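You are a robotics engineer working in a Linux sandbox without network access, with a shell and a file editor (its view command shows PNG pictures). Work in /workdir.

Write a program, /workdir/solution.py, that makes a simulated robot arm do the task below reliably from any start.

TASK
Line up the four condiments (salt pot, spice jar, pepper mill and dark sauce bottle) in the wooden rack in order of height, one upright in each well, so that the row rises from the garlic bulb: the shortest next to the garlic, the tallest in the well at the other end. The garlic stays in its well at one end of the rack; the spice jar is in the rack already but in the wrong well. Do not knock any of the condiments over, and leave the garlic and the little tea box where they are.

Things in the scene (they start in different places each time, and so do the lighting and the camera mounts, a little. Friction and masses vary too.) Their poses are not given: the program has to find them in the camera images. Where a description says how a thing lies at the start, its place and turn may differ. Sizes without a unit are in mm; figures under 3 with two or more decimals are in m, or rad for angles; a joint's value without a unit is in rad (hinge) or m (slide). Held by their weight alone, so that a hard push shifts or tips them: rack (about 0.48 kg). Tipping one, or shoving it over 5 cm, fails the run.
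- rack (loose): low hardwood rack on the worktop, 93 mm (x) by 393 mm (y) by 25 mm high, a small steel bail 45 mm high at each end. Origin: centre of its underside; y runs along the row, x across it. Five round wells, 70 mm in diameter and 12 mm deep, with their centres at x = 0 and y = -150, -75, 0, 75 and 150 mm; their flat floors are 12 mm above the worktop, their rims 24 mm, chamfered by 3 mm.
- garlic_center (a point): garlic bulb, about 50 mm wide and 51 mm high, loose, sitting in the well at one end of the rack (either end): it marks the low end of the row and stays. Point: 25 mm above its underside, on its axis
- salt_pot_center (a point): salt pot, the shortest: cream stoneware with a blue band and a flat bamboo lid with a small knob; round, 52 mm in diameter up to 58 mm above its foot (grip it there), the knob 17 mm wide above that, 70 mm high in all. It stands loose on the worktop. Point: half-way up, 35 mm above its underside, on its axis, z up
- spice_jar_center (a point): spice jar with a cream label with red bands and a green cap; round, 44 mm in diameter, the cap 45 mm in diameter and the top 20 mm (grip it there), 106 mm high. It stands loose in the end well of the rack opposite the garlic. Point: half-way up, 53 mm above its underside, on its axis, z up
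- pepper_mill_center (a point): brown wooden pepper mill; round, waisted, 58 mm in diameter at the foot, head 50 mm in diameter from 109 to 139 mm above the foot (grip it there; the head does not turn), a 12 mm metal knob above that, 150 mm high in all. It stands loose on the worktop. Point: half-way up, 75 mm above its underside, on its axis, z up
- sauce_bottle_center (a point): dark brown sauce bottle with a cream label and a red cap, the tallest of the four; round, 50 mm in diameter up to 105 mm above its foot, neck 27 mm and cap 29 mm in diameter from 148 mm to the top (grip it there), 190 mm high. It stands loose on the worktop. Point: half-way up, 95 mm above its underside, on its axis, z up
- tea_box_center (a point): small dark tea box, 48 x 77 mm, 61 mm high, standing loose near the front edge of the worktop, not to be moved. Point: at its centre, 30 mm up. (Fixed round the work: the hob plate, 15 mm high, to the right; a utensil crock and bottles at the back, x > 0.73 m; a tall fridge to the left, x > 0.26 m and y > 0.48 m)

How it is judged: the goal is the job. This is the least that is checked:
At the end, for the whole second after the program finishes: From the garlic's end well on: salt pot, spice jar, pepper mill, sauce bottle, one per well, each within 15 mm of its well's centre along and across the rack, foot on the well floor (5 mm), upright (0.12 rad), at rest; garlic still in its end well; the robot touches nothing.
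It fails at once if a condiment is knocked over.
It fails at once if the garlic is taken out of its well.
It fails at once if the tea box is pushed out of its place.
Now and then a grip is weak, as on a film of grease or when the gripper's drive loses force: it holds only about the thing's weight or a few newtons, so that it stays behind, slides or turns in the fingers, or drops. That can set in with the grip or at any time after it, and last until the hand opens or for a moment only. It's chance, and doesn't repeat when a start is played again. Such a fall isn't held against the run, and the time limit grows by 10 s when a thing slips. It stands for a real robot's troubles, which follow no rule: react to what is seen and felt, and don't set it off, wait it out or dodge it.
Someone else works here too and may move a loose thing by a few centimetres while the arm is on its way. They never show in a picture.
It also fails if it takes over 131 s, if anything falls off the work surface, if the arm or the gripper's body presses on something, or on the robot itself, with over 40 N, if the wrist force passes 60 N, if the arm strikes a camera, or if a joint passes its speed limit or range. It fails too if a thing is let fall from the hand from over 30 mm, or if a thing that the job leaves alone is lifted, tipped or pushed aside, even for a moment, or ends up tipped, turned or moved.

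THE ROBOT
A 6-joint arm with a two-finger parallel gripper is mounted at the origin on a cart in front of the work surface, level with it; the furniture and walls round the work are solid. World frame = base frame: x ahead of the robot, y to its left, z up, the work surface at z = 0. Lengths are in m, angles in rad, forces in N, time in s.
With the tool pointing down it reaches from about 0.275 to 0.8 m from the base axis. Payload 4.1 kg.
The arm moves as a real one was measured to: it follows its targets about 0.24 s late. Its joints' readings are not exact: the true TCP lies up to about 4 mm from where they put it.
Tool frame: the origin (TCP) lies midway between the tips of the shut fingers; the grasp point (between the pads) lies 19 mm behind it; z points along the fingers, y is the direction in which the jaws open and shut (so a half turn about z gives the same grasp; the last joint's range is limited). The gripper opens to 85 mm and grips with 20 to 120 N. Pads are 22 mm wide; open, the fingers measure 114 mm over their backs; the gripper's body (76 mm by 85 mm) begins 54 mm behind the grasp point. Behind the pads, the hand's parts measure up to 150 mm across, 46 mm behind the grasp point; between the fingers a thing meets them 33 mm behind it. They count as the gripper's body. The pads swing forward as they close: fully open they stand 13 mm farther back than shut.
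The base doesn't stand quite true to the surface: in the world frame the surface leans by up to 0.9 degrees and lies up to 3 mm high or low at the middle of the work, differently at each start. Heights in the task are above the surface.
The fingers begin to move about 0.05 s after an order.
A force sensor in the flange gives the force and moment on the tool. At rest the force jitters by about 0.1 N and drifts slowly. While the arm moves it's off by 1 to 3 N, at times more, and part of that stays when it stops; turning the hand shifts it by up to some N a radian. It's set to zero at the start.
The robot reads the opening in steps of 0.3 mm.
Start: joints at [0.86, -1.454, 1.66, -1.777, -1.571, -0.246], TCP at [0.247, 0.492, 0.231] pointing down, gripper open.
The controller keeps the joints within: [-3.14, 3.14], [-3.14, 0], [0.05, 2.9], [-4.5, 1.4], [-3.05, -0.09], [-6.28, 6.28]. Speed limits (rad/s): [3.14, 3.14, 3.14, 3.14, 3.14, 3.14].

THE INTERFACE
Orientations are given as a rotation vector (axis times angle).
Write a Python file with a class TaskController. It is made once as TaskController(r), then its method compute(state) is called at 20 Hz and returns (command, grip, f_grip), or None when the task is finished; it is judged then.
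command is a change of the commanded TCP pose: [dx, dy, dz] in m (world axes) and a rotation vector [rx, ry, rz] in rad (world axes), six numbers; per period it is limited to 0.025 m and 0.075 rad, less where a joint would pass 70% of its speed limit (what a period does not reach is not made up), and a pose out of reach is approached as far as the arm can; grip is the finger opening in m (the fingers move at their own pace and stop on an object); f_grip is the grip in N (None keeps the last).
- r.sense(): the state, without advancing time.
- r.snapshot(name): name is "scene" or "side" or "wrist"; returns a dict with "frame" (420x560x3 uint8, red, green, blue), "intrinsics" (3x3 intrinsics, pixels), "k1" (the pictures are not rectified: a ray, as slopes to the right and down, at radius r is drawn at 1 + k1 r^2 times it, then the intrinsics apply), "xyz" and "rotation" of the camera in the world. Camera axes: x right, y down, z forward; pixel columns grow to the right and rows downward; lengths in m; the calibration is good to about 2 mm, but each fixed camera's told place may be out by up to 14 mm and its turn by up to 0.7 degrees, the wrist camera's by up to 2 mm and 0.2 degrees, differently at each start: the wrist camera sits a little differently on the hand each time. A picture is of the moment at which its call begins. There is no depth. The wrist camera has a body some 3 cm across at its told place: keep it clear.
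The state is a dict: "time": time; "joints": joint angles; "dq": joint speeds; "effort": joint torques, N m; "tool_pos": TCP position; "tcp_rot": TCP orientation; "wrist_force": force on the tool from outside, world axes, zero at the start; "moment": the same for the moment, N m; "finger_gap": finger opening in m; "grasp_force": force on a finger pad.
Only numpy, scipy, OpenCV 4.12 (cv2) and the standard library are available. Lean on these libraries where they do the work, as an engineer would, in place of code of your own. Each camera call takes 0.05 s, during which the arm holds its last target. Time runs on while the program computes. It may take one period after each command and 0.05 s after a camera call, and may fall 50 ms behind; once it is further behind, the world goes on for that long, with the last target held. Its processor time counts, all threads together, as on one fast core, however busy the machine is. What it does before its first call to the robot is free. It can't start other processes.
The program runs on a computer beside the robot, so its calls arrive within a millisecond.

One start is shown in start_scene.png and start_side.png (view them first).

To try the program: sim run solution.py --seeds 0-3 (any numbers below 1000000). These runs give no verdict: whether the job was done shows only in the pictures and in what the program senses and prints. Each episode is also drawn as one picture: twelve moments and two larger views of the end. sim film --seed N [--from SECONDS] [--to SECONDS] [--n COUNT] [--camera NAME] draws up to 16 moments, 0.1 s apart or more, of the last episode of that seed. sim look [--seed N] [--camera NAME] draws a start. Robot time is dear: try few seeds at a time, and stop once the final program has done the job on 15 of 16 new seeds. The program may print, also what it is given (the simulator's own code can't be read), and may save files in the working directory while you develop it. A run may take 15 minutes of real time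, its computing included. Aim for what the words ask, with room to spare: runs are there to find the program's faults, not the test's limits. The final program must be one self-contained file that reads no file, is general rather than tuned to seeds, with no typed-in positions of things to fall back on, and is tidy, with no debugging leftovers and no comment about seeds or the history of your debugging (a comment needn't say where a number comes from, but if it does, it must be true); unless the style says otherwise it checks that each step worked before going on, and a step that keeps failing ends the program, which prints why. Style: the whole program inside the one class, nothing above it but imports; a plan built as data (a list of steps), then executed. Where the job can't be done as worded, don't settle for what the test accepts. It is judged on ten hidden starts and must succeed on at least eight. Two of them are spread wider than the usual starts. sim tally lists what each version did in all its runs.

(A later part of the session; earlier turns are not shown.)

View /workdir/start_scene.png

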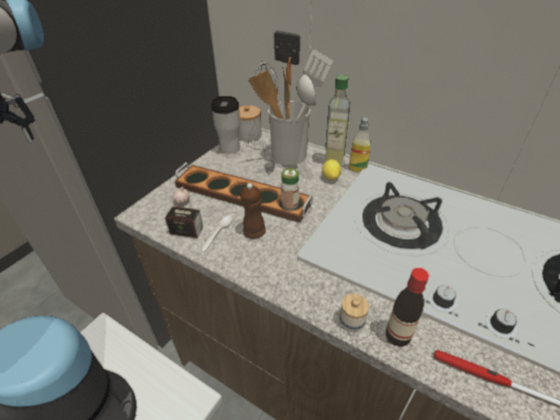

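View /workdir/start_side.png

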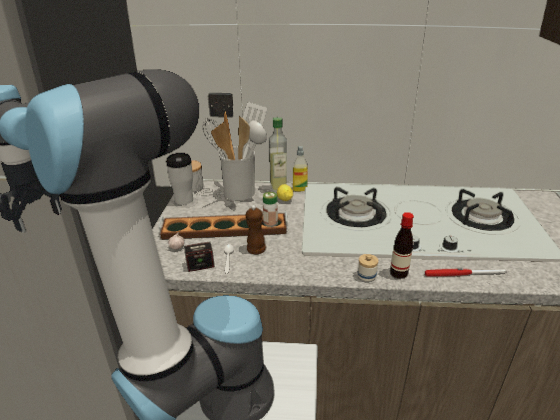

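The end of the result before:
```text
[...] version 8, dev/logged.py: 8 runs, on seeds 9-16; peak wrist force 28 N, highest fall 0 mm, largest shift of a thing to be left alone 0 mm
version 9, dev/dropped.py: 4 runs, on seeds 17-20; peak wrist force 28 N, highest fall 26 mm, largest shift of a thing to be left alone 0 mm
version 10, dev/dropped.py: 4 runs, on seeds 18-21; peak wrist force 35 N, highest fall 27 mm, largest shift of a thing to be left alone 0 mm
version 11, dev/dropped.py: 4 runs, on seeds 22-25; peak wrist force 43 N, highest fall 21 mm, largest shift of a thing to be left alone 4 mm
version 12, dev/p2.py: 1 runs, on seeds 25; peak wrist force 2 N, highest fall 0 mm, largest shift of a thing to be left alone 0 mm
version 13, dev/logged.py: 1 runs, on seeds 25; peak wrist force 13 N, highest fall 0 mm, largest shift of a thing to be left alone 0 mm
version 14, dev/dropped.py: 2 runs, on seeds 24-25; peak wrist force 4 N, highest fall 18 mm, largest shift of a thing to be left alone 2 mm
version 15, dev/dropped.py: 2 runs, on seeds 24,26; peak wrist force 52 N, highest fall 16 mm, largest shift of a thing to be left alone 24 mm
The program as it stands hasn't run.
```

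```bash
cd /workdir && cat -n solution.py | sed -n '646,676p;900,960p'; python3 dev/show.py 1776d2 | awk '$1>26 && $1<41' | cut -c1-220
```

```bash
cd /workdir && ls -t pics | head; cat dev/show.py; ls -t dev/logs | head -4
```

```text
   646	        steps = np.linspace(place, forward, 6) + np.outer(lifts, [0, 0, 1, 0, 0])[:, None]
   647	        # The hand must also be above whatever stands between its fingers before it moves off.
   648	        room = np.minimum(self._clearance(steps, None, self.opening).min(axis=1), self._clearance(steps, None, 0).min(axis=1))
   649	        return list(steps[np.argmax(np.minimum(room, 0.01) - 0.01 * lifts)][[0, -1]])
   650	
   651	    def _rise(self):
   652	        for place in self._sidestep(self.hand):
   653	            yield from self._move([place], speed=0.25, tolerance=0.004)
   654	        if self.hand[2] < self.TRAVEL_Z - 0.001:
   655	            yield from self._move([self._shifted(z=self.TRAVEL_Z - self.hand[2])], speed=0.35, tolerance=0.015)
   656	
   657	    def _descend(self, place):
   658	        """Bring the empty hand down to a place from above, or from in front where the utensils overhang."""
   659	        if place[0] - self.hand[0] > 0.01 and self.hand[2] > self.TRAVEL_Z - 0.001:
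   660	            for via in self._sidestep(place)[::-1]:
   661	                yield from self._move([via], speed=0.25, tolerance=0.004, guard=15)
   662	        yield from self._move([place], speed=0.2, guard=15)
   663	
   664	    def _travel(self, place):
   665	        """Move the empty hand at or above the travel height, upright except at the two ends."""
   666	        yield from self._rise()
   667	        place = self._drawn_forward(place)
   668	        path = [np.r_[end[:4], 0] for end in (self.hand, place) if abs(end[4]) > 0.4]
   669	        yield from self._move([*path, place], speed=0.38, tolerance=0.002)
   670	
   671	    def _halt(self):
   672	        """Pull the target back to where the arm is."""
   673	        place = np.r_[self.state["tool_pos"], self.hand[3:]]
   674	        for _ in range(4):
   675	            yield self._command(place)
   676	
   900	                    pixels = self._project(view, positions[:, None] + points @ turn.T)
   901	                    clear = self._sample(mask, pixels) / 255
   902	                    hits += (clear * self._sample(view.colour[colour], pixels)).sum(axis=1) / 255
   903	                    seen += clear.sum(axis=1)
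   904	                scores[k] += weight * hits / (seen + 0.3 * len(points))
   905	        fits = []
   906	        for _ in range(tries):
   907	            k, i = np.unravel_index(scores.argmax(), scores.shape)
   908	            pose = np.eye(4)
   909	            pose[:3, :3], pose[:3, 3] = turns[k], positions[i]
   910	            fits.append(self._fit(thing, views, pose, spread))
   911	            scores[:, np.linalg.norm(positions - positions[i], axis=1) < 0.03] = -np.inf
   912	        return max(fits, key=lambda fit: fit.count * fit.share)
   913	
   914	    def _update(self, views, needed=None):
   915	        """Refit whatever is in view, searching nearby for what has moved; returns the names of those seen."""
   916	        seen = []
   917	        for thing in (*self.things.values(), self.rack):
   918	            if thing is self.held:
   919	                continue
   920	            spread = self.CLOSE_UP if thing is needed and thing is not self.rack else self.ON_SURFACE
   921	            fit = self._fit(thing, views, thing.pose, spread)
   922	            if fit.share < 0.7 and (fit.visible > 40 or thing is needed):
   923	                x, y, z = thing.pose[:3, 3]
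   924	                yaws = [0] if thing.name in self.things else np.arange(-0.2, 0.21, 0.05)
   925	                turns = [turn @ thing.pose[:3, :3] for turn in self._turns(yaws)]
   926	                nearby = self._grid(((x - 0.048, x + 0.05), (y - 0.048, y + 0.05)), 0.004, z)
   927	                fit = max(fit, self._find(thing, views, nearby, turns, spread), key=lambda f: f.count * f.share)
   928	            if fit.good and (thing is needed or fit.count > 30):
   929	                thing.pose = fit.pose
   930	                seen.append(thing.name)
   931	        return seen
   932	
   933	    def _shows(self, views, points, colour, least):
   934	        """Whether at least a given share of those world points that are in view have a colour."""
   935	        in_view = hits = 0
   936	        for view in views:
   937	            pixels = self._project(view, points[None])
   938	            clear = self._sample(view.framed if self.held else view.clear, pixels) > 250
   939	            in_view += clear.sum()
   940	            hits += (clear & (self._sample(view.colour[colour], pixels) > 127)).sum()
   941	        return hits >= least * in_view
28.57 #34 fit spice jar [648.6  87.2  62.7] [-0.186  0.983] d [-0.2  0.4  5.3] 0.55 237
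28.57 #34 fit spice jar [649.1  81.7  60.2] [-0.165  0.976] d [-4.5  6.6 23.3] 0.58 253
28.57 #34 fit spice jar [649.1  81.6  60.1] [-0.163  0.976] d [-4.7  7.4 33.8] 0.58 256
28.57 #34 fit spice jar [648.4  82.8  25.4] [-0.158  0.969] d [-5.2  7.6  9.6] 0.33 133
28.57 #34 fit spice jar [649.1  82.2  60.5] [-0.167  0.977] d [-1.3 -0.9  3.6] 0.58 253
28.57 #34 fit spice jar [649.1  82.4  60.5] [-0.168  0.977] d [-1.5  0.3 14.2] 0.58 251
28.57 #34 fit spice jar [648.8  86.   62.1] [-0.179  0.983] d [-1.7  2.9 26.3] 0.55 238
31.22 #35 HELD spice jar [73.1 -0.5 44.3] [-0.819 -0.006] d [ 1.2 -3.2 -1.2] 0.54 146 gap 42.0 gf 100.3 [2.5 1.6 2.5] [636. 160.  37.]
31.22 #35 HELD spice jar [73.2 -0.4 44.4] [-0.821 -0.007] d [ 1.1 -3.4 -1.2] 0.54 146 gap 42.0 gf 100.3 [2.5 1.6 2.5] [636. 160.  37.]
31.22 #35 HELD spice jar [55.6  1.7 58.8] [-0.674 -0.033] d [-1.2 -2.5 -0.4] 0.30 74 gap 42.0 gf 100.3 [2.5 1.6 2.5] [636. 160.  37.]
31.22 #35 HELD spice jar [86.1  1.9 26.1] [-0.932 -0.031] d [-1.  -4.7 -2.1] 0.36 106 gap 42.0 gf 100.3 [2.5 1.6 2.5] [636. 160.  37.]
31.22 #35 HELD spice jar [73.2 -0.5 44.5] [-0.822 -0.006] d [-0.5  7.2  9.2] 0.53 143 gap 42.0 gf 100.3 [2.5 1.6 2.5] [636. 160.  37.]
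31.22 #35 HELD spice jar [57.6  2.  69.9] [-0.757 -0.037] d [-1.2 -4.   6.1] 0.35 82 gap 42.0 gf 100.3 [2.5 1.6 2.5] [636. 160.  37.]
31.22 #35 HELD spice jar [90.5  4.2 18.9] [-0.96  -0.058] d [-5.7  9.8 13.6] 0.33 88 gap 42.0 gf 100.3 [2.5 1.6 2.5] [636. 160.  37.]
31.22 #35 HELD spice jar [79.5  3.3 59.2] [-0.933 -0.027] d [-3.7  2.5 13.9] 0.31 80 gap 42.0 gf 100.3 [2.5 1.6 2.5] [636. 160.  37.]
31.22 #35 HELD spice jar [54.8  2.8 73.2] [-0.647 -0.047] d [-3.3  3.1 14.6] 0.34 76 gap 42.0 gf 100.3 [2.5 1.6 2.5] [636. 160.  37.]
31.22 #35 HELD spice jar [92.4  1.7 16.8] [-0.955 -0.026] d [-5.4 23.3 23.9] 0.24 66 gap 42.0 gf 100.3 [2.5 1.6 2.5] [636. 160.  37.]
35.43 #36 HELD spice jar [73.1  0.3 44.3] [-0.815 -0.014] d [-0.7 -0.2  0.1] 0.51 139 gap 42.0 gf 100.9 [ 3.3 -0.3 -1.3] [564. 175. 132.]
35.43 #36 HELD spice jar [73.   0.1 44.4] [-0.816 -0.013] d [-0.6  0.  -0. ] 0.50 136 gap 42.0 gf 100.9 [ 3.3 -0.3 -1.3] [564. 175. 132.]
35.43 #36 HELD spice jar [55.9  2.  60.9] [-0.685 -0.04 ] d [-2.4 -0.5 -1.1] 0.29 71 gap 42.0 gf 100.9 [ 3.3 -0.3 -1.3] [564. 175. 132.]
35.43 #36 HELD spice jar [86.8  1.8 25.6] [-0.933 -0.032] d [-2.5  0.7 -0.9] 0.38 111 gap 42.0 gf 100.9 [ 3.3 -0.3 -1.3] [564. 175. 132.]
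35.43 #36 HELD spice jar [73.5  0.2 45. ] [-0.825 -0.017] d [  1.3 -11.9   7.9] 0.50 133 gap 42.0 gf 100.9 [ 3.3 -0.3 -1.3] [564. 175. 132.]
35.43 #36 HELD spice jar [57.5  1.5 68.9] [-0.75  -0.029] d [-0.6 -8.8 -1.7] 0.34 80 gap 42.0 gf 100.9 [ 3.3 -0.3 -1.3] [564. 175. 132.]
35.43 #36 HELD spice jar [91.2  4.4 18.2] [-0.964 -0.063] d [ -1.9 -17.8  11.2] 0.26 71 gap 42.0 gf 100.9 [ 3.3 -0.3 -1.3] [564. 175. 132.]
35.43 #36 HELD spice jar [81.4  4.4 58.7] [-0.951 -0.047] d [ -2.  -18.1   2.3] 0.39 91 gap 42.0 gf 100.9 [ 3.3 -0.3 -1.3] [564. 175. 132.]
35.43 #36 HELD spice jar [57.7  1.7 70.4] [-0.76  -0.026] d [  1.3 -21.5   2.6] 0.36 84 gap 42.0 gf 100.9 [ 3.3 -0.3 -1.3] [564. 175. 132.]
35.43 #36 HELD spice jar [94.1  1.6 35.2] [-0.946 -0.029] d [  0.4 -14.9  10.4] 0.15 41 gap 42.0 gf 100.9 [ 3.3 -0.3 -1.3] [564. 175. 132.]
35.43 ROUTE [[0.564, 0.175, 0.122, -1.406], [0.561, 0.175, 0.122, -1.406], [0.559, 0.175, 0.122, -1.406], [0.556, 0.175, 0.122, -1.406], [0.554, 0.175, 0.122, -1.406]] room 0.022 0.023
36.15 #37 HELD spice jar [73.   0.  44.4] [-0.816 -0.012] d [ 0.2  0.2 -0. ] 0.51 138 gap 42.0 gf 100.9 [ 3.7  0.3 -0.9] [564. 175. 124.]
36.15 #37 HELD spice jar [73.   0.1 44.4] [-0.816 -0.012] d [ 0.2  0.2 -0.1] 0.50 135 gap 42.0 gf 100.9 [ 3.7  0.3 -0.9] [564. 175. 124.]
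36.15 #37 HELD spice jar [55.9  1.9 61.1] [-0.687 -0.039] d [-1.6 -0.2 -1.3] 0.28 68 gap 42.0 gf 100.9 [ 3.7  0.3 -0.9] [564. 175. 124.]
36.15 #37 HELD spice jar [86.8  1.3 25.7] [-0.933 -0.026] d [-1.2  1.  -0.9] 0.36 108 gap 42.0 gf 100.9 [ 3.7  0.3 -0.9] [564. 175. 124.]
36.15 #37 HELD spice jar [73.4  0.  45. ] [-0.824 -0.015] d [  2.2 -11.6   8. ] 0.52 138 gap 42.0 gf 100.9 [ 3.7  0.3 -0.9] [564. 175. 124.]
36.15 #37 HELD spice jar [57.7  1.6 69.7] [-0.757 -0.024] d [ 0.  -8.1 -2.3] 0.36 86 gap 42.0 gf 100.9 [ 3.7  0.3 -0.9] [564. 175. 124.]
36.15 #37 HELD spice jar [90.2  5.6 21. ] [-0.957 -0.076] d [ -2.9 -15.1  10.4] 0.31 82 gap 42.0 gf 100.9 [ 3.7  0.3 -0.9] [564. 175. 124.]
36.15 #37 HELD spice jar [81.2  3.  60.3] [-0.952 -0.03 ] d [ -0.1 -16.3   1.4] 0.37 87 gap 42.0 gf 100.9 [ 3.7  0.3 -0.9] [564. 175. 124.]
36.15 #37 HELD spice jar [57.7  1.8 70.2] [-0.759 -0.028] d [  2.1 -21.6   2.8] 0.36 85 gap 42.0 gf 100.9 [ 3.7  0.3 -0.9] [564. 175. 124.]
36.15 #37 HELD spice jar [92.8  3.1 35.2] [-0.958 -0.081] d [ -0.5 -14.3  11.5] 0.16 41 gap 42.0 gf 100.9 [ 3.7  0.3 -0.9] [564. 175. 124.]
36.89 #38 HELD spice jar [73.1  0.1 44.4] [-0.817 -0.012] d [ 0.  -0.4  0.6] 0.50 136 gap 42.0 gf 100.9 [ 3.4 -0.8 -1.6] [554. 175. 122.]
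36.89 #38 HELD spice jar [73.1  0.2 44.3] [-0.817 -0.013] d [-0.1 -0.4  0.6] 0.51 139 gap 42.0 gf 100.9 [ 3.4 -0.8 -1.6] [554. 175. 122.]
36.89 #38 HELD spice jar [56.   2.  61.2] [-0.688 -0.04 ] d [-1.9 -0.9 -0.8] 0.29 71 gap 42.0 gf 100.9 [ 3.4 -0.8 -1.6] [554. 175. 122.]
36.89 #38 HELD spice jar [86.4  3.  26.3] [-0.929 -0.047] d [-3.2  1.1 -0.2] 0.41 121 gap 42.0 gf 100.9 [ 3.4 -0.8 -1.6] [554. 175. 122.]
36.89 #38 HELD spice jar [73.5 -0.  45. ] [-0.827 -0.014] d [  2.1 -12.2   8.6] 0.51 136 gap 42.0 gf 100.9 [ 3.4 -0.8 -1.6] [554. 175. 122.]
36.89 #38 HELD spice jar [57.8  1.3 69.7] [-0.758 -0.024] d [ 0.2 -8.8 -1.8] 0.33 77 gap 42.0 gf 100.9 [ 3.4 -0.8 -1.6] [554. 175. 122.]
36.89 #38 HELD spice jar [91.5  4.4 26.3] [-0.94  -0.058] d [ -2.5 -11.6   7.1] 0.25 69 gap 42.0 gf 100.9 [ 3.4 -0.8 -1.6] [554. 175. 122.]
36.89 #38 HELD spice jar [81.4  4.2 58.8] [-0.951 -0.044] d [ -1.2 -18.3   2.9] 0.37 87 gap 42.0 gf 100.9 [ 3.4 -0.8 -1.6] [554. 175. 122.]
36.89 #38 HELD spice jar [57.6  1.7 70.5] [-0.76  -0.026] d [  1.9 -21.9   3.3] 0.35 83 gap 42.0 gf 100.9 [ 3.4 -0.8 -1.6] [554. 175. 122.]
36.89 #38 HELD spice jar [90.3  3.6 30.9] [-0.974 -0.096] d [ -0.8 -16.7  16.9] 0.26 69 gap 42.0 gf 100.9 [ 3.4 -0.8 -1.6] [554. 175. 122.]
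37.81 #39 HELD spice jar [72.6 -0.5 44.7] [-0.814 -0.007] d [0.5 0.7 0.2] 0.52 140 gap 42.0 gf 102.6 [ 3.7  0.2 26.3] [555. 175. 111.]
37.81 #39 HELD spice jar [72.6 -0.5 44.7] [-0.814 -0.007] d [0.5 0.7 0.2] 0.52 140 gap 42.0 gf 102.6 [ 3.7  0.2 26.3] [555. 175. 111.]
37.81 #39 HELD spice jar [55.5  1.7 61.5] [-0.681 -0.035] d [-1.6  0.3 -1.1] 0.30 72 gap 42.0 gf 102.6 [ 3.7  0.2 26.3] [555. 175. 111.]
37.81 #39 HELD spice jar [86.1  1.7 26.6] [-0.931 -0.03 ] d [-1.8  2.  -0.8] 0.39 118 gap 42.0 gf 102.6 [ 3.7  0.2 26.3] [555. 175. 111.]
37.81 #39 HELD spice jar [72.6 -0.6 44.8] [-0.815 -0.007] d [  2.6 -11.3   8.8] 0.52 140 gap 42.0 gf 102.6 [ 3.7  0.2 26.3] [555. 175. 111.]
37.81 #39 HELD spice jar [57.4  0.7 69.7] [-0.756 -0.016] d [ 0.8 -7.9 -2.1] 0.32 77 gap 42.0 gf 102.6 [ 3.7  0.2 26.3] [555. 175. 111.]
37.81 #39 HELD spice jar [90.1  4.1 20.8] [-0.958 -0.058] d [ -1.6 -14.9  10.7] 0.33 88 gap 42.0 gf 102.6 [ 3.7  0.2 26.3] [555. 175. 111.]
37.81 #39 HELD spice jar [80.7  3.2 60.9] [-0.951 -0.034] d [ -0.5 -15.7   1.5] 0.37 86 gap 42.0 gf 102.6 [ 3.7  0.2 26.3] [555. 175. 111.]
37.81 #39 HELD spice jar [54.4  2.4 72.3] [-0.636 -0.043] d [  0.7 -18.1   4.3] 0.29 65 gap 42.0 gf 102.6 [ 3.7  0.2 26.3] [555. 175. 111.]
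37.81 #39 HELD spice jar [95.1 -0.2 41.4] [-0.924 -0.011] d [  2.  -10.1   6.1] 0.15 37 gap 42.0 gf 102.6 [ 3.7  0.2 26.3] [555. 175. 111.]
37.81 stand spice jar False hand +24.1 foot +23.8 [0.554 0.169 0.002] [ 3.7  0.2 26.3]
38.02 #40 HELD spice jar [72.9 -0.4 44.6] [-0.816 -0.008] d [-0.  -0.3 -0.1] 0.51 137 gap 42.0 gf 101.3 [ 4.5 -0.   6.7] [554. 175. 112.]
38.02 #40 HELD spice jar [72.9 -0.4 44.6] [-0.816 -0.008] d [-0.1 -0.3 -0.1] 0.51 137 gap 42.0 gf 101.3 [ 4.5 -0.   6.7] [554. 175. 112.]
38.02 #40 HELD spice jar [55.8  1.8 61.3] [-0.686 -0.037] d [-2.2 -0.7 -1.6] 0.29 70 gap 42.0 gf 101.3 [ 4.5 -0.   6.7] [554. 175. 112.]
38.02 #40 HELD spice jar [86.6  2.2 26.1] [-0.932 -0.036] d [-2.8  0.5 -0.9] 0.39 117 gap 42.0 gf 101.3 [ 4.5 -0.   6.7] [554. 175. 112.]
38.02 #40 HELD spice jar [73.3 -0.4 45.4] [-0.826 -0.011] d [  1.9 -12.    7.7] 0.52 139 gap 42.0 gf 101.3 [ 4.5 -0.   6.7] [554. 175. 112.]
38.02 #40 HELD spice jar [57.7  1.  69.8] [-0.757 -0.022] d [-0.1 -8.7 -2.6] 0.33 78 gap 42.0 gf 101.3 [ 4.5 -0.   6.7] [554. 175. 112.]
38.02 #40 HELD spice jar [90.7  3.8 20. ] [-0.962 -0.055] d [ -1.7 -16.6  10.6] 0.30 81 gap 42.0 gf 101.3 [ 4.5 -0.   6.7] [554. 175. 112.]
38.02 #40 HELD spice jar [79.4  4.3 58.5] [-0.93  -0.045] d [ -1.9 -17.8   3.8] 0.37 94 gap 42.0 gf 101.3 [ 4.5 -0.   6.7] [554. 175. 112.]
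38.02 #40 HELD spice jar [57.4  1.7 70.7] [-0.759 -0.026] d [  1.4 -21.7   2.4] 0.36 84 gap 42.0 gf 101.3 [ 4.5 -0.   6.7] [554. 175. 112.]
38.02 #40 HELD spice jar [91.3  1.7 28.6] [-0.942 -0.03 ] d [  1.  -19.3  16.6] 0.25 69 gap 42.0 gf 101.3 [ 4.5 -0.   6.7] [554. 175. 112.]
38.02 ROUTE [[0.554, 0.175, 0.123, -1.406], [0.551, 0.176, 0.123, -1.406], [0.552, 0.17, 0.123, -1.406], [0.547, 0.177, 0.123, -1.406], [0.524, 0.214, 0.123, -1.406]] room 0.022 0.005
38.83 #41 HELD spice jar [73.1  0.3 44.4] [-0.817 -0.014] d [-0.5 -0.8  0.7] 0.53 142 gap 42.0 gf 100.9 [ 3.5 -0.2 -1.1] [553. 175. 121.]
38.83 #41 HELD spice jar [73.   0.2 44.4] [-0.816 -0.014] d [-0.5 -0.8  0.8] 0.53 143 gap 42.0 gf 100.9 [ 3.5 -0.2 -1.1] [553. 175. 121.]
38.83 #41 HELD spice jar [56.   2.  61.2] [-0.689 -0.04 ] d [-2.2 -1.2 -0.8] 0.28 68 gap 42.0 gf 100.9 [ 3.5 -0.2 -1.1] [553. 175. 121.]
38.83 #41 HELD spice jar [86.4  1.8 26.4] [-0.931 -0.032] d [-2.4  1.1  0. ] 0.40 121 gap 42.0 gf 100.9 [ 3.5 -0.2 -1.1] [553. 175. 121.]
38.83 #41 HELD spice jar [73.5 -0.  45. ] [-0.826 -0.015] d [  1.7 -12.6   8.6] 0.52 139 gap 42.0 gf 100.9 [ 3.5 -0.2 -1.1] [553. 175. 121.]
38.83 #41 HELD spice jar [57.8  1.3 69.8] [-0.759 -0.024] d [-0.2 -9.  -2. ] 0.34 79 gap 42.0 gf 100.9 [ 3.5 -0.2 -1.1] [553. 175. 121.]
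38.83 #41 HELD spice jar [90.4  5.4 20.7] [-0.96  -0.074] d [ -3.2 -16.1  11.2] 0.30 81 gap 42.0 gf 100.9 [ 3.5 -0.2 -1.1] [553. 175. 121.]
38.83 #41 HELD spice jar [81.5  4.4 57.9] [-0.953 -0.047] d [ -1.6 -19.6   3.1] 0.36 84 gap 42.0 gf 100.9 [ 3.5 -0.2 -1.1] [553. 175. 121.]
38.83 #41 HELD spice jar [57.6  1.9 70.5] [-0.76  -0.029] d [  1.4 -22.3   3. ] 0.36 84 gap 42.0 gf 100.9 [ 3.5 -0.2 -1.1] [553. 175. 121.]
38.83 #41 HELD spice jar [90.2  3.8 29.6] [-0.972 -0.095] d [ -1.2 -18.2  17.6] 0.28 74 gap 42.0 gf 100.9 [ 3.5 -0.2 -1.1] [553. 175. 121.]
40.18 #42 HELD spice jar [73.5 -1.4 43.6] [-0.819  0.002] d [ 1.8 -0.6  0. ] 0.52 139 gap 42.0 gf 100.9 [ 3.5 -0.9 -1.2] [525. 213. 123.]
40.18 #42 HELD spice jar [73.5 -1.5 43.6] [-0.819  0.004] d [ 1.9 -0.6  0.1] 0.53 143 gap 42.0 gf 100.9 [ 3.5 -0.9 -1.2] [525. 213. 123.]
40.18 #42 HELD spice jar [55.9  1.9 61. ] [-0.687 -0.039] d [-1.6 -0.4 -1.2] 0.27 66 gap 42.0 gf 100.9 [ 3.5 -0.9 -1.2] [525. 213. 123.]
40.18 #42 HELD spice jar [86.1  1.9 27.1] [-0.93  -0.032] d [-2.1  2.4 -1.1] 0.40 120 gap 42.0 gf 100.9 [ 3.5 -0.9 -1.2] [525. 213. 123.]
40.18 #42 HELD spice jar [74.  -1.4 44.2] [-0.829 -0.002] d [  3.8 -12.6   7.8] 0.54 144 gap 42.0 gf 100.9 [ 3.5 -0.9 -1.2] [525. 213. 123.]
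40.18 #42 HELD spice jar [57.5  1.9 69.6] [-0.754 -0.033] d [-0.3 -8.1 -2.3] 0.35 83 gap 42.0 gf 100.9 [ 3.5 -0.9 -1.2] [525. 213. 123.]
40.18 #42 HELD spice jar [90.2  3.2 20.6] [-0.958 -0.049] d [ -0.5 -15.2  10.4] 0.29 78 gap 42.0 gf 100.9 [ 3.5 -0.9 -1.2] [525. 213. 123.]
40.18 #42 HELD spice jar [79.2  4.6 58.9] [-0.928 -0.048] d [ -1.6 -16.8   3.6] 0.33 85 gap 42.0 gf 100.9 [ 3.5 -0.9 -1.2] [525. 213. 123.]
40.18 #42 HELD spice jar [57.6  1.8 70.5] [-0.76  -0.027] d [  2.  -21.4   2.3] 0.34 80 gap 42.0 gf 100.9 [ 3.5 -0.9 -1.2] [525. 213. 123.]
40.18 #42 HELD spice jar [90.2  1.2 29.7] [-0.977 -0.024] d [  1.9 -17.3  16.6] 0.27 73 gap 42.0 gf 100.9 [ 3.5 -0.9 -1.2] [525. 213. 123.]
```

```text
film_45_26.png
film_45_24.png
part_7_25.png
film_43_25.png
film_43_24.png
film_41_25.png
film_40_25.png
part_6_24.png
part_5_25.png
film_39_25.png
import sys,pickle,cv2,numpy as np
sys.path.insert(0,'/workdir')
from solution import TaskController
def load(tag):
    L=pickle.load(open(f'/workdir/dev/logs/{tag}.pkl','rb'))
    for x in L['shots']: x['shot']['frame']=cv2.imdecode(x['shot']['frame'],1)
    return L
class R:
    def __init__(s,x): s.x=x
    def sense(s): return s.x['state']
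    def snapshot(s,n): return s.x['shot']
def view(C,x): C.robot=R(x); return C._look()
if __name__=='__main__':
    L=load(sys.argv[1])
    if len(sys.argv)==2: print('\n'.join(L['lines'])); sys.exit()
    C=TaskController(R(L['shots'][0])); I=[]
    for i in map(int,sys.argv[2:]):
        x=L['shots'][i]; v=view(C,x); im=x['shot']['frame'][...,::-1].copy()
        cv2.drawContours(im,cv2.findContours(v.clear,cv2.RETR_LIST,cv2.CHAIN_APPROX_SIMPLE)[0],-1,(255,80,0),1)
        for n,p,sh,c in x['fits']:
            th=C.rack if n=='rack' else C.tea_box if n=='tea box' else C.things[n[:-1]].fallen if n[-1]=='*' else C.things[n]
            for col,ar,s in th.parts:
                for u in C._outline(v,p,col,s)[1]:
                    if abs(u).max()<2000: cv2.circle(im,tuple(int(a) for a in u*4),3,(255,255,0) if sh>.4 else (255,0,255),-1,cv2.LINE_AA,2)
        cv2.putText(im,'#%d %.1f'%(i,x['state']['time']),(5,20),0,.6,(0,255,255),2); I.append(im)
    while len(I)%3: I.append(I[0]*0)
    cv2.imwrite('/workdir/z.png',cv2.vconcat([cv2.hconcat(I[k:k+3]) for k in range(0,len(I),3)]))
dc6377.pkl
1776d2.pkl
f29888.pkl
12e9d9.pkl
```

```bash
cd /workdir && python3 dev/show.py 1776d2 | grep rack | cut -c1-120 | head -40; echo; python3 dev/show.py dc6377 | grep rack | cut -c1-120 | head -40; python3 dev/show.py 1776d2 32 33 34 36 39 42
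```

View /workdir/z.png

View /workdir/pics/film_45_24.png

```text
6.60 #4 fit rack [635.5 154.9   1.7] [-0.003 -0.003] d [-4.5  4.9  1.7] 0.93 636
6.60 #4 fit rack [650.3  81.4   1.6] [-0.002  0.   ] d [0.3 1.4 1.6] 0.77 497
6.60 #4 fit rack [620.6 228.5   2. ] [-0.003 -0.003] d [ 0.6 -1.5  2. ] 0.85 544
9.58 #5 fit rack [637.2 155.5   1.7] [-0.003 -0.003] d [ 1.7  0.6 -0.1] 1.00 148
11.53 #6 fit rack [636.8 156.    1.6] [-0.003 -0.004] d [-0.3  0.5 -0. ] 0.99 152
12.43 #7 fit rack [636.7 155.9   1.8] [-0.003 -0.003] d [-0.1 -0.1  0.2] 0.99 161
15.23 #28 fit rack [636.3 155.8   1.9] [-0.003 -0.003] d [-0.5 -0.1  0.1] 1.00 138
20.63 #33 fit rack [636.  156.    1.9] [-0.003 -0.003] d [-0.2  0.2  0. ] 0.82 384
48.33 #44 fit rack [620.8 160.    2. ] [-0.003 -0.004] d [-15.2   4.    0.1] 0.95 219
49.62 #45 fit rack [621.3 159.6   2.3] [-0.004 -0.005] d [ 0.5 -0.4  0.3] 0.91 182
50.52 #46 fit rack [621.7 159.6   2.7] [-0.006 -0.006] d [ 0.5 -0.   0.4] 0.89 166
53.73 #71 fit rack [621.8 160.9   2.7] [-0.006 -0.006] d [0.1 1.3 0. ] 0.96 157
54.27 #77 fit rack [621.8 161.    2.7] [-0.006 -0.006] d [-0.   0.1  0.1] 0.95 158
59.27 #80 fit rack [622.9 159.2   2.6] [-0.006 -0.007] d [ 1.  -1.8 -0.2] 0.96 178
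60.08 #81 fit rack [623.  159.1   2.5] [-0.007 -0.007] d [ 0.1 -0.1 -0.1] 0.97 175
61.08 #82 fit rack [623.1 159.    2.5] [-0.008 -0.007] d [ 0.1 -0.1  0.1] 0.89 148
64.08 #105 fit rack [623.1 160.2   2.5] [-0.008 -0.007] d [-0.   1.1 -0.1] 0.99 184
65.42 #119 fit rack [623.6 160.8   2.3] [-0.008 -0.008] d [ 0.6  0.7 -0.2] 1.00 142
65.97 #125 fit rack [623.5 160.9   2.1] [-0.008 -0.008] d [-0.1  0.1 -0.2] 1.00 142
80.78 #182 fit rack [622.2 159.5   2.4] [-0.009 -0.009] d [-1.3 -1.4  0.3] 0.85 139
82.33 #198 fit rack [621.2 160.9   2.7] [-0.009 -0.011] d [-1.   1.4  0.3] 1.00 149
82.78 #203 fit rack [621.4 161.1   2.9] [-0.008 -0.012] d [0.1 0.2 0.2] 1.00 149
99.17 #241 fit rack [622.2 157.9   2.9] [-0.008 -0.012] d [ 0.9 -3.2 -0. ] 0.66 38
99.17 #241 fit rack [622.2 157.9   2.9] [-0.008 -0.012] d [ 0.9 -3.2 -0. ] 0.66 38
99.17 #241 fit rack [651.8 160.5   2.9] [-0.009 -0.011] d [-9.6 -0.6 -0. ] 0.27 14
99.17 #241 fit rack [590.6 151.3   2.9] [-0.008 -0.012] d [-2.8  6.2  0. ] 0.11 11
100.59 #242 fit rack [620.4 156.7   2.9] [-0.008 -0.012] d [-1.8 -1.1 -0. ] 0.81 21
106.59 #276 fit rack [622.9 159.9   2.8] [-0.009 -0.013] d [ 0.6  2.  -0.1] 0.99 167
107.94 #290 fit rack [622.6 161.2   2.7] [-0.009 -0.013] d [-0.3  1.3 -0. ] 1.00 93
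108.49 #296 fit rack [622.6 161.2   2.7] [-0.009 -0.013] d [-0.  0. -0.] 1.00 91
114.24 #300 fit rack [622.  160.7   2.8] [-0.009 -0.013] d [-0.6 -0.5  0. ] 0.95 231

6.60 #4 fit rack [647.8 127.   -4.5] [-0.004  0.007] d [-2.2 -3.  -4.5] 0.89 580
6.60 #4 fit rack [603.2 270.4  -5.5] [-0.001  0.001] d [ 3.2  0.4 -5.5] 0.73 393
6.60 #4 fit rack [670.1  55.4  -3.8] [-0.003  0.005] d [ 0.1  5.4 -3.8] 0.75 480
10.94 #5 fit rack [644.7 132.8  -4.5] [-0.004  0.007] d [-3.1  5.9 -0.1] 0.99 152
12.24 #6 fit rack [644.8 132.3  -4.5] [-0.003  0.006] d [ 0.1 -0.5  0.1] 1.00 151
13.14 #7 fit rack [644.9 132.   -4.1] [-0.003  0.005] d [ 0.1 -0.3  0.4] 1.00 166
15.94 #28 fit rack [645.6 132.2  -4. ] [-0.003  0.005] d [0.7 0.2 0.1] 1.00 139
22.84 #36 fit rack [647.  128.3  -3.8] [-0.003  0.006] d [ 1.5 -4.   0.2] 0.97 543
26.07 #37 fit rack [645.7 133.2  -3.8] [-0.003  0.005] d [-1.4  5.  -0.1] 1.00 203
27.32 #38 fit rack [645.6 132.6  -3.7] [-0.003  0.003] d [-0.  -0.6  0.1] 1.00 202
28.23 #39 fit rack [645.7 132.1  -3.6] [-0.003  0.003] d [ 0.1 -0.5  0.1] 0.99 169
31.12 #61 fit rack [646.8 132.5  -3.7] [-0.003  0.002] d [ 1.1  0.3 -0. ] 0.99 165
31.57 #66 fit rack [646.8 132.6  -3.6] [-0.002  0.001] d [-0.   0.1  0. ] 0.97 163
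37.27 #69 fit rack [651.  131.   -3.7] [-0.002  0.001] d [ 4.2 -1.5 -0. ] 0.87 136
38.12 #70 fit rack [651.1 131.1  -3.6] [-0.003  0.001] d [0.1 0.1 0. ] 0.89 102
39.12 #71 fit rack [650.9 131.3  -3.6] [-0.003  0.001] d [-0.2  0.2  0. ] 0.77 33
42.92 #102 fit rack [646.1 132.   -3.7] [-0.003  0.001] d [-4.8  0.7 -0.1] 1.00 128
44.27 #116 fit rack [644.6 132.7  -4. ] [-0.003  0.001] d [-1.5  0.6 -0.2] 1.00 143
44.83 #122 fit rack [644.7 132.6  -4.2] [-0.004  0.002] d [ 0.1 -0.  -0.2] 1.00 142
49.83 #125 fit rack [654.  135.5  -4.2] [-0.004  0.002] d [9.3 2.9 0. ] 1.00 13
56.12 #158 fit rack [650.3 132.1  -4.1] [-0.004  0.002] d [ 5.6 -0.6  0.1] 0.87 86
57.48 #172 fit rack [647.7 132.5  -3.8] [-0.005  0.003] d [-2.7  0.5  0.3] 0.94 142
57.92 #177 fit rack [647.6 132.5  -3.7] [-0.005  0.004] d [-0.1 -0.   0.1] 0.93 140
78.53 #231 fit rack [648.  127.3  -3.8] [-0.005  0.005] d [ 0.4 -5.2 -0.1] 0.94 435
99.74 #238 fit rack [645.1 130.7  -3.8] [-0.005  0.005] d [-2.9  3.4  0. ] 0.98 99
100.84 #239 fit rack [645.  130.5  -3.8] [-0.006  0.005] d [-0.1 -0.2 -0. ] 0.85 80
101.84 #240 fit rack [645.3 130.6  -3.8] [-0.006  0.005] d [ 0.3  0.1 -0. ] 0.82 62
104.84 #263 fit rack [645.4 131.3  -3.7] [-0.007  0.004] d [0.1 0.7 0.1] 0.98 146
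106.19 #277 fit rack [646.  132.4  -3.8] [-0.007  0.004] d [ 0.5  1.1 -0.1] 1.00 87
106.74 #283 fit rack [645.9 132.5  -3.9] [-0.007  0.004] d [-0.1  0.1 -0.1] 1.00 87
112.39 #287 fit rack [646.6 133.   -3.9] [-0.007  0.004] d [ 0.7  0.6 -0.1] 0.96 236
```

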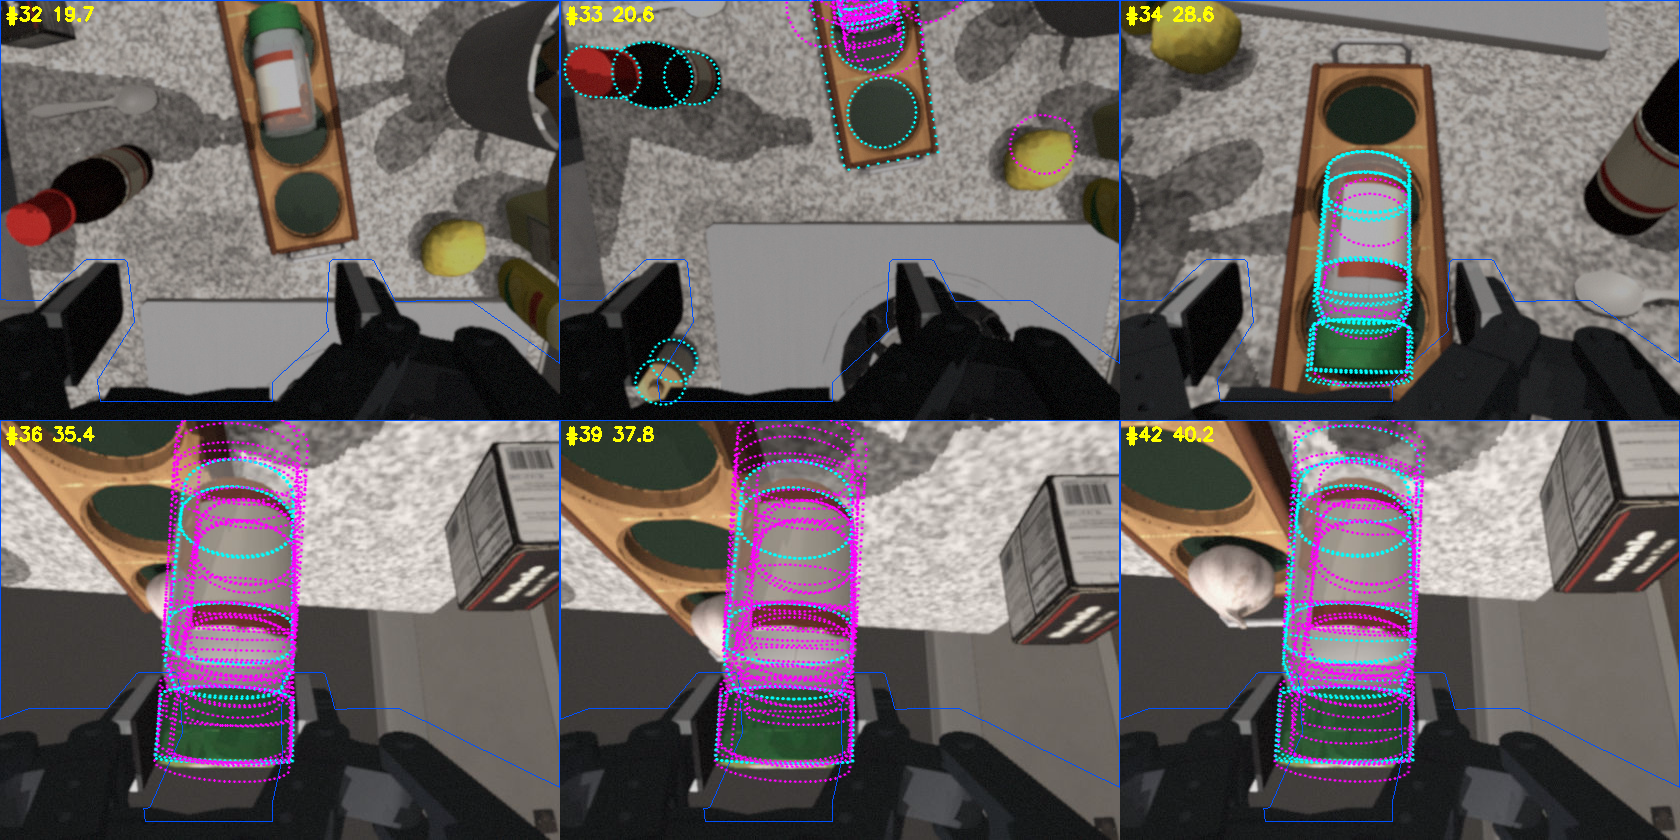

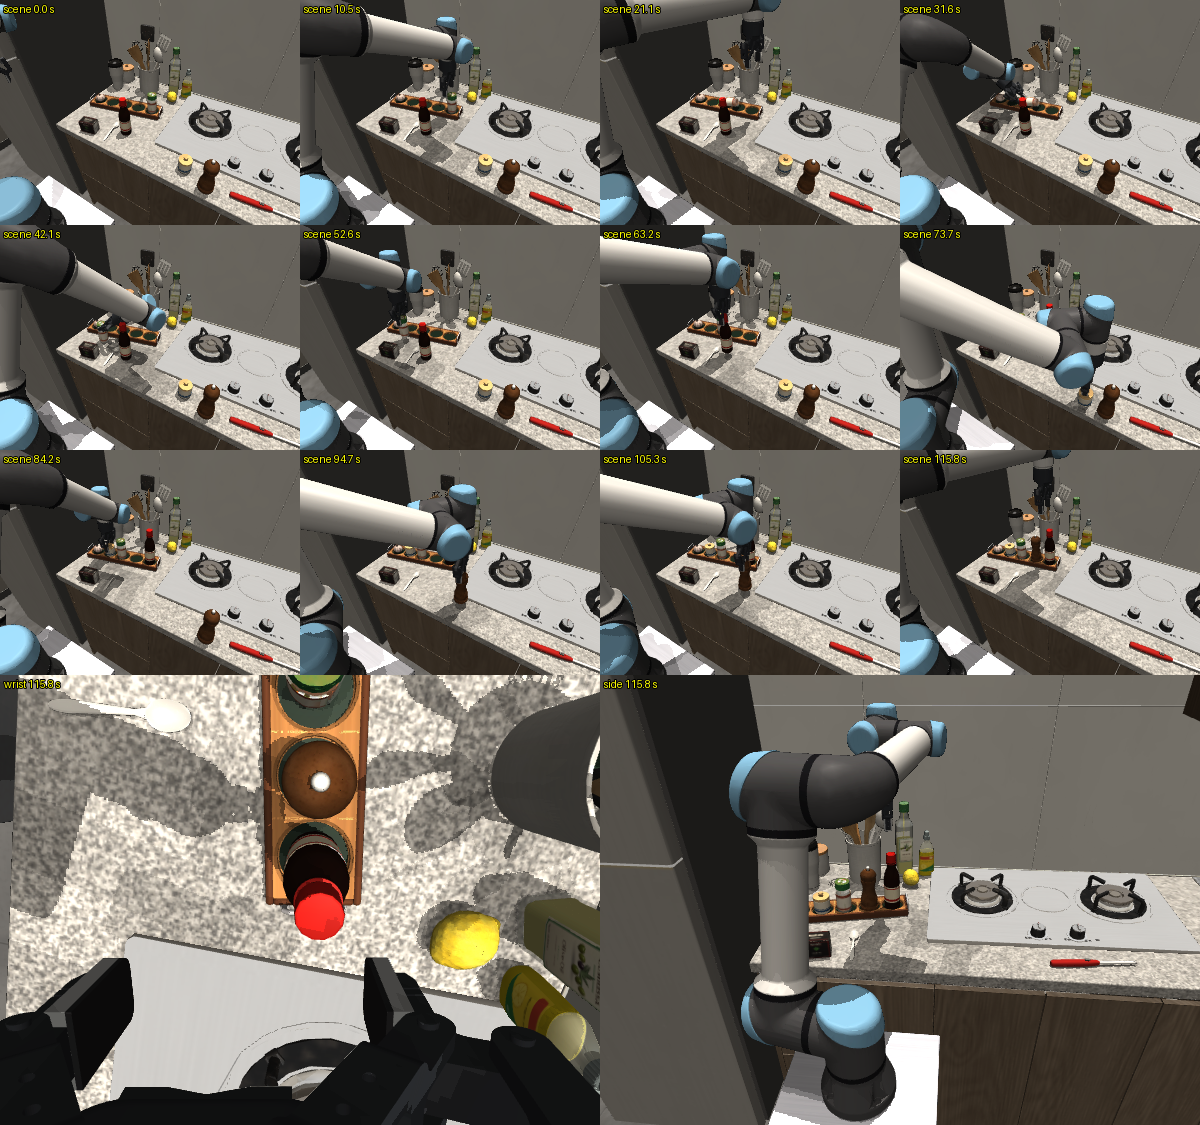

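```bash
cd /workdir && python3 - <<'E'
import pickle,numpy as np
np.set_printoptions(suppress=True,precision=1,linewidth=200)
L=pickle.load(open('dev/logs/1776d2.pkl','rb'))
for st,h,held in L['ticks']:
    if 29<st['time']<33.6 or 36.8<st['time']<38.2: print('%.2f'%st['time'],st['tool_pos']*1e3,h[:3]*1e3,'%.2f'%h[4],st['wrist_force'],'%.1f %.0f'%(st['finger_gap']*1e3,st['grasp_force']))
E
python3 dev/show.py 1776d2 34 35 36
```

View /workdir/z.png

```text
29.02 [633.9 165.7 109.6] [634.2 164.9 104.7] 0.80 [ 2.7  2.  -1. ] 73.0 0
29.07 [633.9 165.7 109.4] [634.4 164.4 102.1] 0.80 [ 2.8  1.9 -0.6] 73.0 0
29.12 [634.  165.6 108.7] [634.6 163.9  99.2] 0.80 [ 2.8  2.  -0.9] 73.0 0
29.17 [634.  165.4 107.7] [634.8 163.2  95.8] 0.80 [ 2.6  1.6 -0.7] 73.0 0
29.22 [634.2 165.1 106.2] [635.1 162.6  92.1] 0.80 [ 2.4  2.  -0.2] 73.0 0
29.27 [634.3 164.8 104.3] [635.3 161.8  87.8] 0.80 [ 2.6  0.9 -0.5] 73.0 0
29.32 [634.5 164.4 102. ] [635.7 161.   83.2] 0.80 [ 2.6  1.5 -0.1] 73.0 0
29.37 [634.6 163.9  99.3] [635.9 160.3  79.4] 0.80 [2.8 1.8 0.3] 73.0 0
29.42 [634.9 163.3  96.2] [636.1 159.8  75.6] 0.80 [ 3.8  2.2 -0.5] 73.0 0
29.47 [635.1 162.7  92.7] [636.1 159.8  71.8] 0.80 [ 3.9  1.2 -0.5] 73.0 0
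29.52 [635.4 162.1  89. ] [636.1 159.8  67.9] 0.80 [ 3.1  1.2 -0.5] 73.0 0
29.57 [635.6 161.5  85.3] [636.1 159.8  64.1] 0.80 [ 3.4  1.5 -1.7] 73.0 0
29.62 [635.8 161.   81.5] [636.1 159.8  60.2] 0.80 [ 3.7  1.1 -1.5] 73.0 0
29.67 [635.9 160.6  77.6] [636.1 159.8  56.4] 0.80 [ 2.8  1.4 -1. ] 73.0 0
29.72 [636.  160.4  73.8] [636.1 159.8  52.5] 0.80 [ 2.6  2.1 -0.8] 73.0 0
29.77 [636.  160.2  70. ] [636.1 159.8  48.6] 0.80 [ 3.   1.9 -0.7] 73.0 0
29.82 [636.1 160.1  66.1] [636.1 159.8  44.8] 0.80 [ 4.1  2.7 -0.8] 73.0 0
29.87 [636.1 160.   62.2] [636.1 159.8  42.2] 0.80 [ 3.5  0.9 -1.3] 73.0 0
29.92 [636.1 160.   58.4] [636.1 159.8  40.1] 0.80 [ 3.8  1.1 -0.8] 73.0 0
29.97 [636.1 159.9  54.6] [636.1 159.8  38.4] 0.80 [ 3.   1.  -0.7] 73.0 0
30.02 [636.1 159.9  51.1] [636.1 159.8  37.1] 0.80 [ 3.1  1.4 -1. ] 73.0 0
30.07 [636.1 159.9  47.9] [636.1 159.8  37.1] 0.80 [ 3.1  0.8 -0.3] 73.0 0
30.12 [636.1 159.9  45.1] [636.1 159.8  37.1] 0.80 [ 3.1  0.5 -0.1] 73.0 0
30.17 [636.  159.9  42.7] [636.1 159.8  37.1] 0.80 [ 3.2  0.8 -0. ] 73.0 0
30.22 [636.  159.8  41. ] [636.1 159.8  37.1] 0.80 [ 3.4  0.7 -0. ] 73.0 0
30.27 [636.  159.8  39.7] [636.1 159.8  37.1] 0.80 [ 2.8  1.4 -0.2] 73.0 0
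30.32 [636.  159.8  38.8] [636.1 159.8  37.1] 0.80 [ 2.7  1.  -0.3] 73.0 0
30.37 [636.  159.8  38.2] [636.1 159.8  37.1] 0.80 [ 2.8  1.3 -0. ] 73.0 0
30.42 [636.  159.8  37.8] [636.1 159.8  37.1] 0.80 [ 2.4  1.1 -0.3] 73.0 0
30.47 [636.1 159.8  37.6] [636.1 159.8  37.1] 0.80 [ 2.9  1.2 -0.2] 73.0 0
30.52 [636.1 159.8  37.4] [636.1 159.8  37.1] 0.80 [ 2.7  1.2 -0.1] 67.3 0
30.57 [636.1 159.9  37.3] [636.1 159.8  37.1] 0.80 [ 3.   1.1 -0.2] 60.1 0
30.62 [636.1 159.8  37.2] [636.1 159.8  37.1] 0.80 [ 2.5  1.4 -0.5] 55.2 0
30.67 [636.1 159.8  37.2] [636.1 159.8  37.1] 0.80 [ 2.8  1.2 -0.1] 53.1 0
30.72 [636.1 159.8  37.1] [636.1 159.8  37.1] 0.80 [ 2.8  1.3 -0.2] 51.0 0
30.77 [636.1 159.8  37.1] [636.1 159.8  37.1] 0.80 [ 2.8  1.3 -0. ] 49.0 0
30.82 [636.1 159.8  37.1] [636.1 159.8  37.1] 0.80 [ 2.8  1.1 -0.2] 47.1 0
30.87 [636.1 159.8  37.1] [636.1 159.8  37.1] 0.80 [3.2 1.1 0.2] 45.1 0
30.92 [636.1 159.9  37.2] [636.1 159.8  37.1] 0.80 [2.4 1.3 1.2] 43.8 37
30.97 [636.2 159.9  37.3] [636.1 159.8  37.1] 0.80 [2.3 1.4 2.1] 42.5 79
31.02 [636.2 159.8  37.4] [636.1 159.8  37.1] 0.80 [2.6 1.3 2.5] 42.0 100
31.07 [636.2 159.8  37.4] [636.1 159.8  37.1] 0.80 [2.7 1.3 2.5] 42.0 100
31.12 [636.2 159.8  37.4] [636.1 159.8  37.1] 0.80 [2.5 1.4 2.6] 42.0 100
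31.17 [636.2 159.8  37.4] [636.1 159.8  37.1] 0.80 [2.7 1.3 2.5] 42.0 100
31.22 [636.2 159.9  37.4] [636.1 159.8  38.7] 0.80 [2.5 1.6 2.5] 42.0 100
31.48 [636.2 159.8  37.4] [636.1 159.8  40.9] 0.80 [2.6 1.3 2.5] 42.0 100
31.53 [636.2 159.9  37.5] [636.2 159.8  43.7] 0.80 [3.1 1.4 1.4] 42.0 100
31.58 [636.1 159.8  37.7] [636.2 159.9  47. ] 0.80 [ 3.3  1.4 -1.1] 42.0 101
31.63 [636.  159.9  38.4] [633.1 159.9  47.7] 0.80 [ 2.4  1.5 -2. ] 42.0 101
31.68 [636.  159.8  39.6] [628.7 159.9  47.7] 0.80 [ 2.8  1.5 -2.4] 42.0 101
31.73 [635.8 159.9  41.4] [623.7 159.9  47.7] 0.80 [ 3.7  0.9 -2.4] 42.0 101
31.78 [635.1 159.9  43.1] [618.2 159.9  47.7] 0.80 [ 3.2  1.2 -2.3] 42.0 101
31.83 [633.5 159.9  44.4] [612.2 159.9  47.7] 0.80 [ 3.8  0.7 -2.5] 42.0 101
31.88 [631.  159.9  45.5] [607.2 159.9  47.7] 0.80 [ 3.5  1.  -2.5] 42.0 101
31.93 [627.6 159.9  46.1] [602.3 159.9  47.7] 0.80 [ 3.9  1.9 -2.4] 42.0 101
31.98 [623.5 159.9  46.6] [597.3 159.9  47.7] 0.80 [ 4.3  0.6 -1.8] 42.0 101
32.03 [619.2 159.8  47.2] [592.3 159.9  47.7] 0.80 [ 4.7  0.  -0.1] 42.0 101
32.08 [614.6 159.8  47.5] [587.4 159.9  47.7] 0.80 [4.4 0.3 0.6] 42.0 101
32.13 [609.9 159.9  47.7] [582.4 159.9  47.7] 0.80 [4.  0.5 0.6] 42.0 101
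32.18 [605.1 159.8  47.9] [577.5 159.9  47.7] 0.80 [4.9 0.2 3. ] 42.0 101
32.23 [600.3 159.9  48.1] [572.5 159.9  47.7] 0.80 [5.  1.  4.7] 42.0 101
32.28 [595.5 159.9  48.4] [567.6 159.9  47.7] 0.80 [4.7 0.3 5.5] 42.0 101
32.33 [590.7 159.9  48.6] [566.2 160.   49.9] 0.77 [6.3 0.5 7.9] 42.0 101
32.38 [585.9 159.9  48.8] [566.2 160.1  52.9] 0.74 [6.1 0.8 8.2] 42.0 101
32.43 [581.1 159.9  49. ] [566.1 160.3  55.9] 0.71 [5.1 1.1 7.7] 42.0 101
32.48 [576.8 160.   49.1] [566.1 160.5  58.9] 0.67 [3.6 1.4 0.6] 42.0 101
32.53 [573.2 160.1  49.5] [566.1 160.6  61.9] 0.64 [ 2.4  2.1 -2.3] 42.0 101
32.58 [570.7 160.1  50.8] [566.1 160.8  64.9] 0.60 [ 3.1  2.8 -2.3] 42.0 101
32.63 [569.1 160.1  52.8] [566.  161.   67.7] 0.57 [ 2.3  1.8 -2.9] 42.0 101
32.68 [568. 160.  55.] [566.  161.2  70.6] 0.53 [ 1.8  0.9 -2.5] 42.0 101
32.73 [567.2 160.1  57.5] [565.9 161.5  73.5] 0.50 [ 2.5  1.7 -1.9] 42.0 101
32.78 [566.6 160.1  60.1] [565.9 161.7  76.4] 0.46 [ 1.9  1.2 -1.9] 42.0 101
32.83 [566.3 160.2  62.8] [565.9 161.9  79.3] 0.43 [ 2.3  1.4 -2.9] 42.0 101
32.88 [566.  160.4  65.5] [565.8 162.2  82. ] 0.39 [ 2.3  1.9 -2.8] 42.0 101
32.93 [565.8 160.6  68.3] [565.8 162.4  84.7] 0.36 [ 2.5  1.  -1.6] 42.0 101
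32.98 [565.7 160.8  71.1] [565.7 162.7  87.3] 0.32 [ 3.   1.5 -2.1] 42.0 101
33.03 [565.6 161.   73.9] [565.7 163.   90. ] 0.29 [ 2.5  2.4 -2. ] 42.0 101
33.08 [565.5 161.2  76.6] [565.6 163.2  92.6] 0.25 [ 3.7  1.7 -1.8] 42.0 101
33.13 [565.5 161.5  79.3] [565.6 163.5  95.3] 0.22 [ 2.5  1.5 -2.4] 42.0 101
33.18 [565.4 161.8  82. ] [565.6 163.8  97.7] 0.18 [ 3.   1.9 -2.1] 42.0 101
33.23 [565.3 162.   84.7] [565.5 164.1 100. ] 0.15 [ 2.6  1.6 -2.8] 42.0 101
33.28 [565.3 162.3  87.3] [565.4 164.4 102.3] 0.12 [ 2.1  2.1 -2. ] 42.0 101
33.33 [565.2 162.6  89.9] [565.4 164.7 104.6] 0.08 [ 3.3  0.8 -2.6] 42.0 101
33.38 [565.2 163.   92.4] [565.3 165.1 106.9] 0.05 [ 3.1  2.7 -2.2] 42.0 101
33.43 [565.1 163.3  94.9] [565.3 165.4 109.2] 0.01 [ 2.8  2.4 -1.4] 42.0 101
33.48 [565.1 163.6  97.3] [565.2 165.7 111.1] -0.02 [ 2.4  1.6 -1.1] 42.0 101
33.53 [565.  164.   99.7] [565.2 166.  113. ] -0.06 [ 3.5  1.5 -1.3] 42.0 101
33.58 [564.9 164.3 102. ] [565.1 166.4 114.9] -0.09 [ 3.5  0.3 -1.2] 42.0 101
36.84 [554.7 175.1 122.1] [553.5 175.1 122.1] -0.95 [ 3.5 -0.5 -1.6] 42.0 101
36.89 [554.3 175.1 122.1] [553.5 175.1 121.1] -0.95 [ 3.4 -0.8 -1.6] 42.0 101
37.16 [553.6 175.1 122.1] [553.5 175.1 119.8] -0.95 [ 4.2 -0.7 -1.5] 42.0 101
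37.21 [553.5 175.1 122. ] [553.5 175.1 118.2] -0.95 [ 4.  -0.6 -1.6] 42.0 101
37.26 [553.5 175.1 121.8] [553.5 175.  116.2] -0.95 [ 3.9 -0.3 -1.5] 42.0 101
37.31 [553.5 175.1 121.2] [553.5 175.  113.9] -0.95 [ 3.6 -0.6 -1. ] 42.0 101
37.36 [553.5 175.1 120.4] [553.5 175.  111.2] -0.95 [ 4.1 -0.8 -0.8] 42.0 101
37.41 [553.5 175.1 119.3] [553.5 175.  108.3] -0.95 [ 3.8 -1.1 -1.1] 42.0 101
37.46 [553.5 175.  117.8] [553.5 174.9 105. ] -0.96 [ 4.2 -1.1 -1.1] 42.0 101
37.51 [553.5 175.  116. ] [553.5 174.9 102.3] -0.96 [ 3.7  0.  -0.2] 42.0 101
37.56 [553.5 175.  113.9] [553.5 174.9 100.7] -0.96 [ 3.3  0.  -1.1] 42.0 101
37.61 [553.5 175.  111.5] [553.5 175.  111.5] -0.96 [-1.5 -0.9 18.6] 42.0 102
37.66 [554.3 175.3 110.6] [553.5 175.  111.5] -0.96 [-6.  -4.2 49.9] 42.0 104
37.71 [555.1 175.5 110.5] [553.5 175.  111.5] -0.96 [-5.8 -3.7 55.6] 42.0 105
37.76 [555.1 175.4 110.7] [553.5 175.  111.5] -0.96 [-1.  -2.  40.6] 42.0 104
37.81 [555.  175.3 111. ] [553.5 175.  112.9] -0.96 [ 3.7  0.2 26.3] 42.0 103
```

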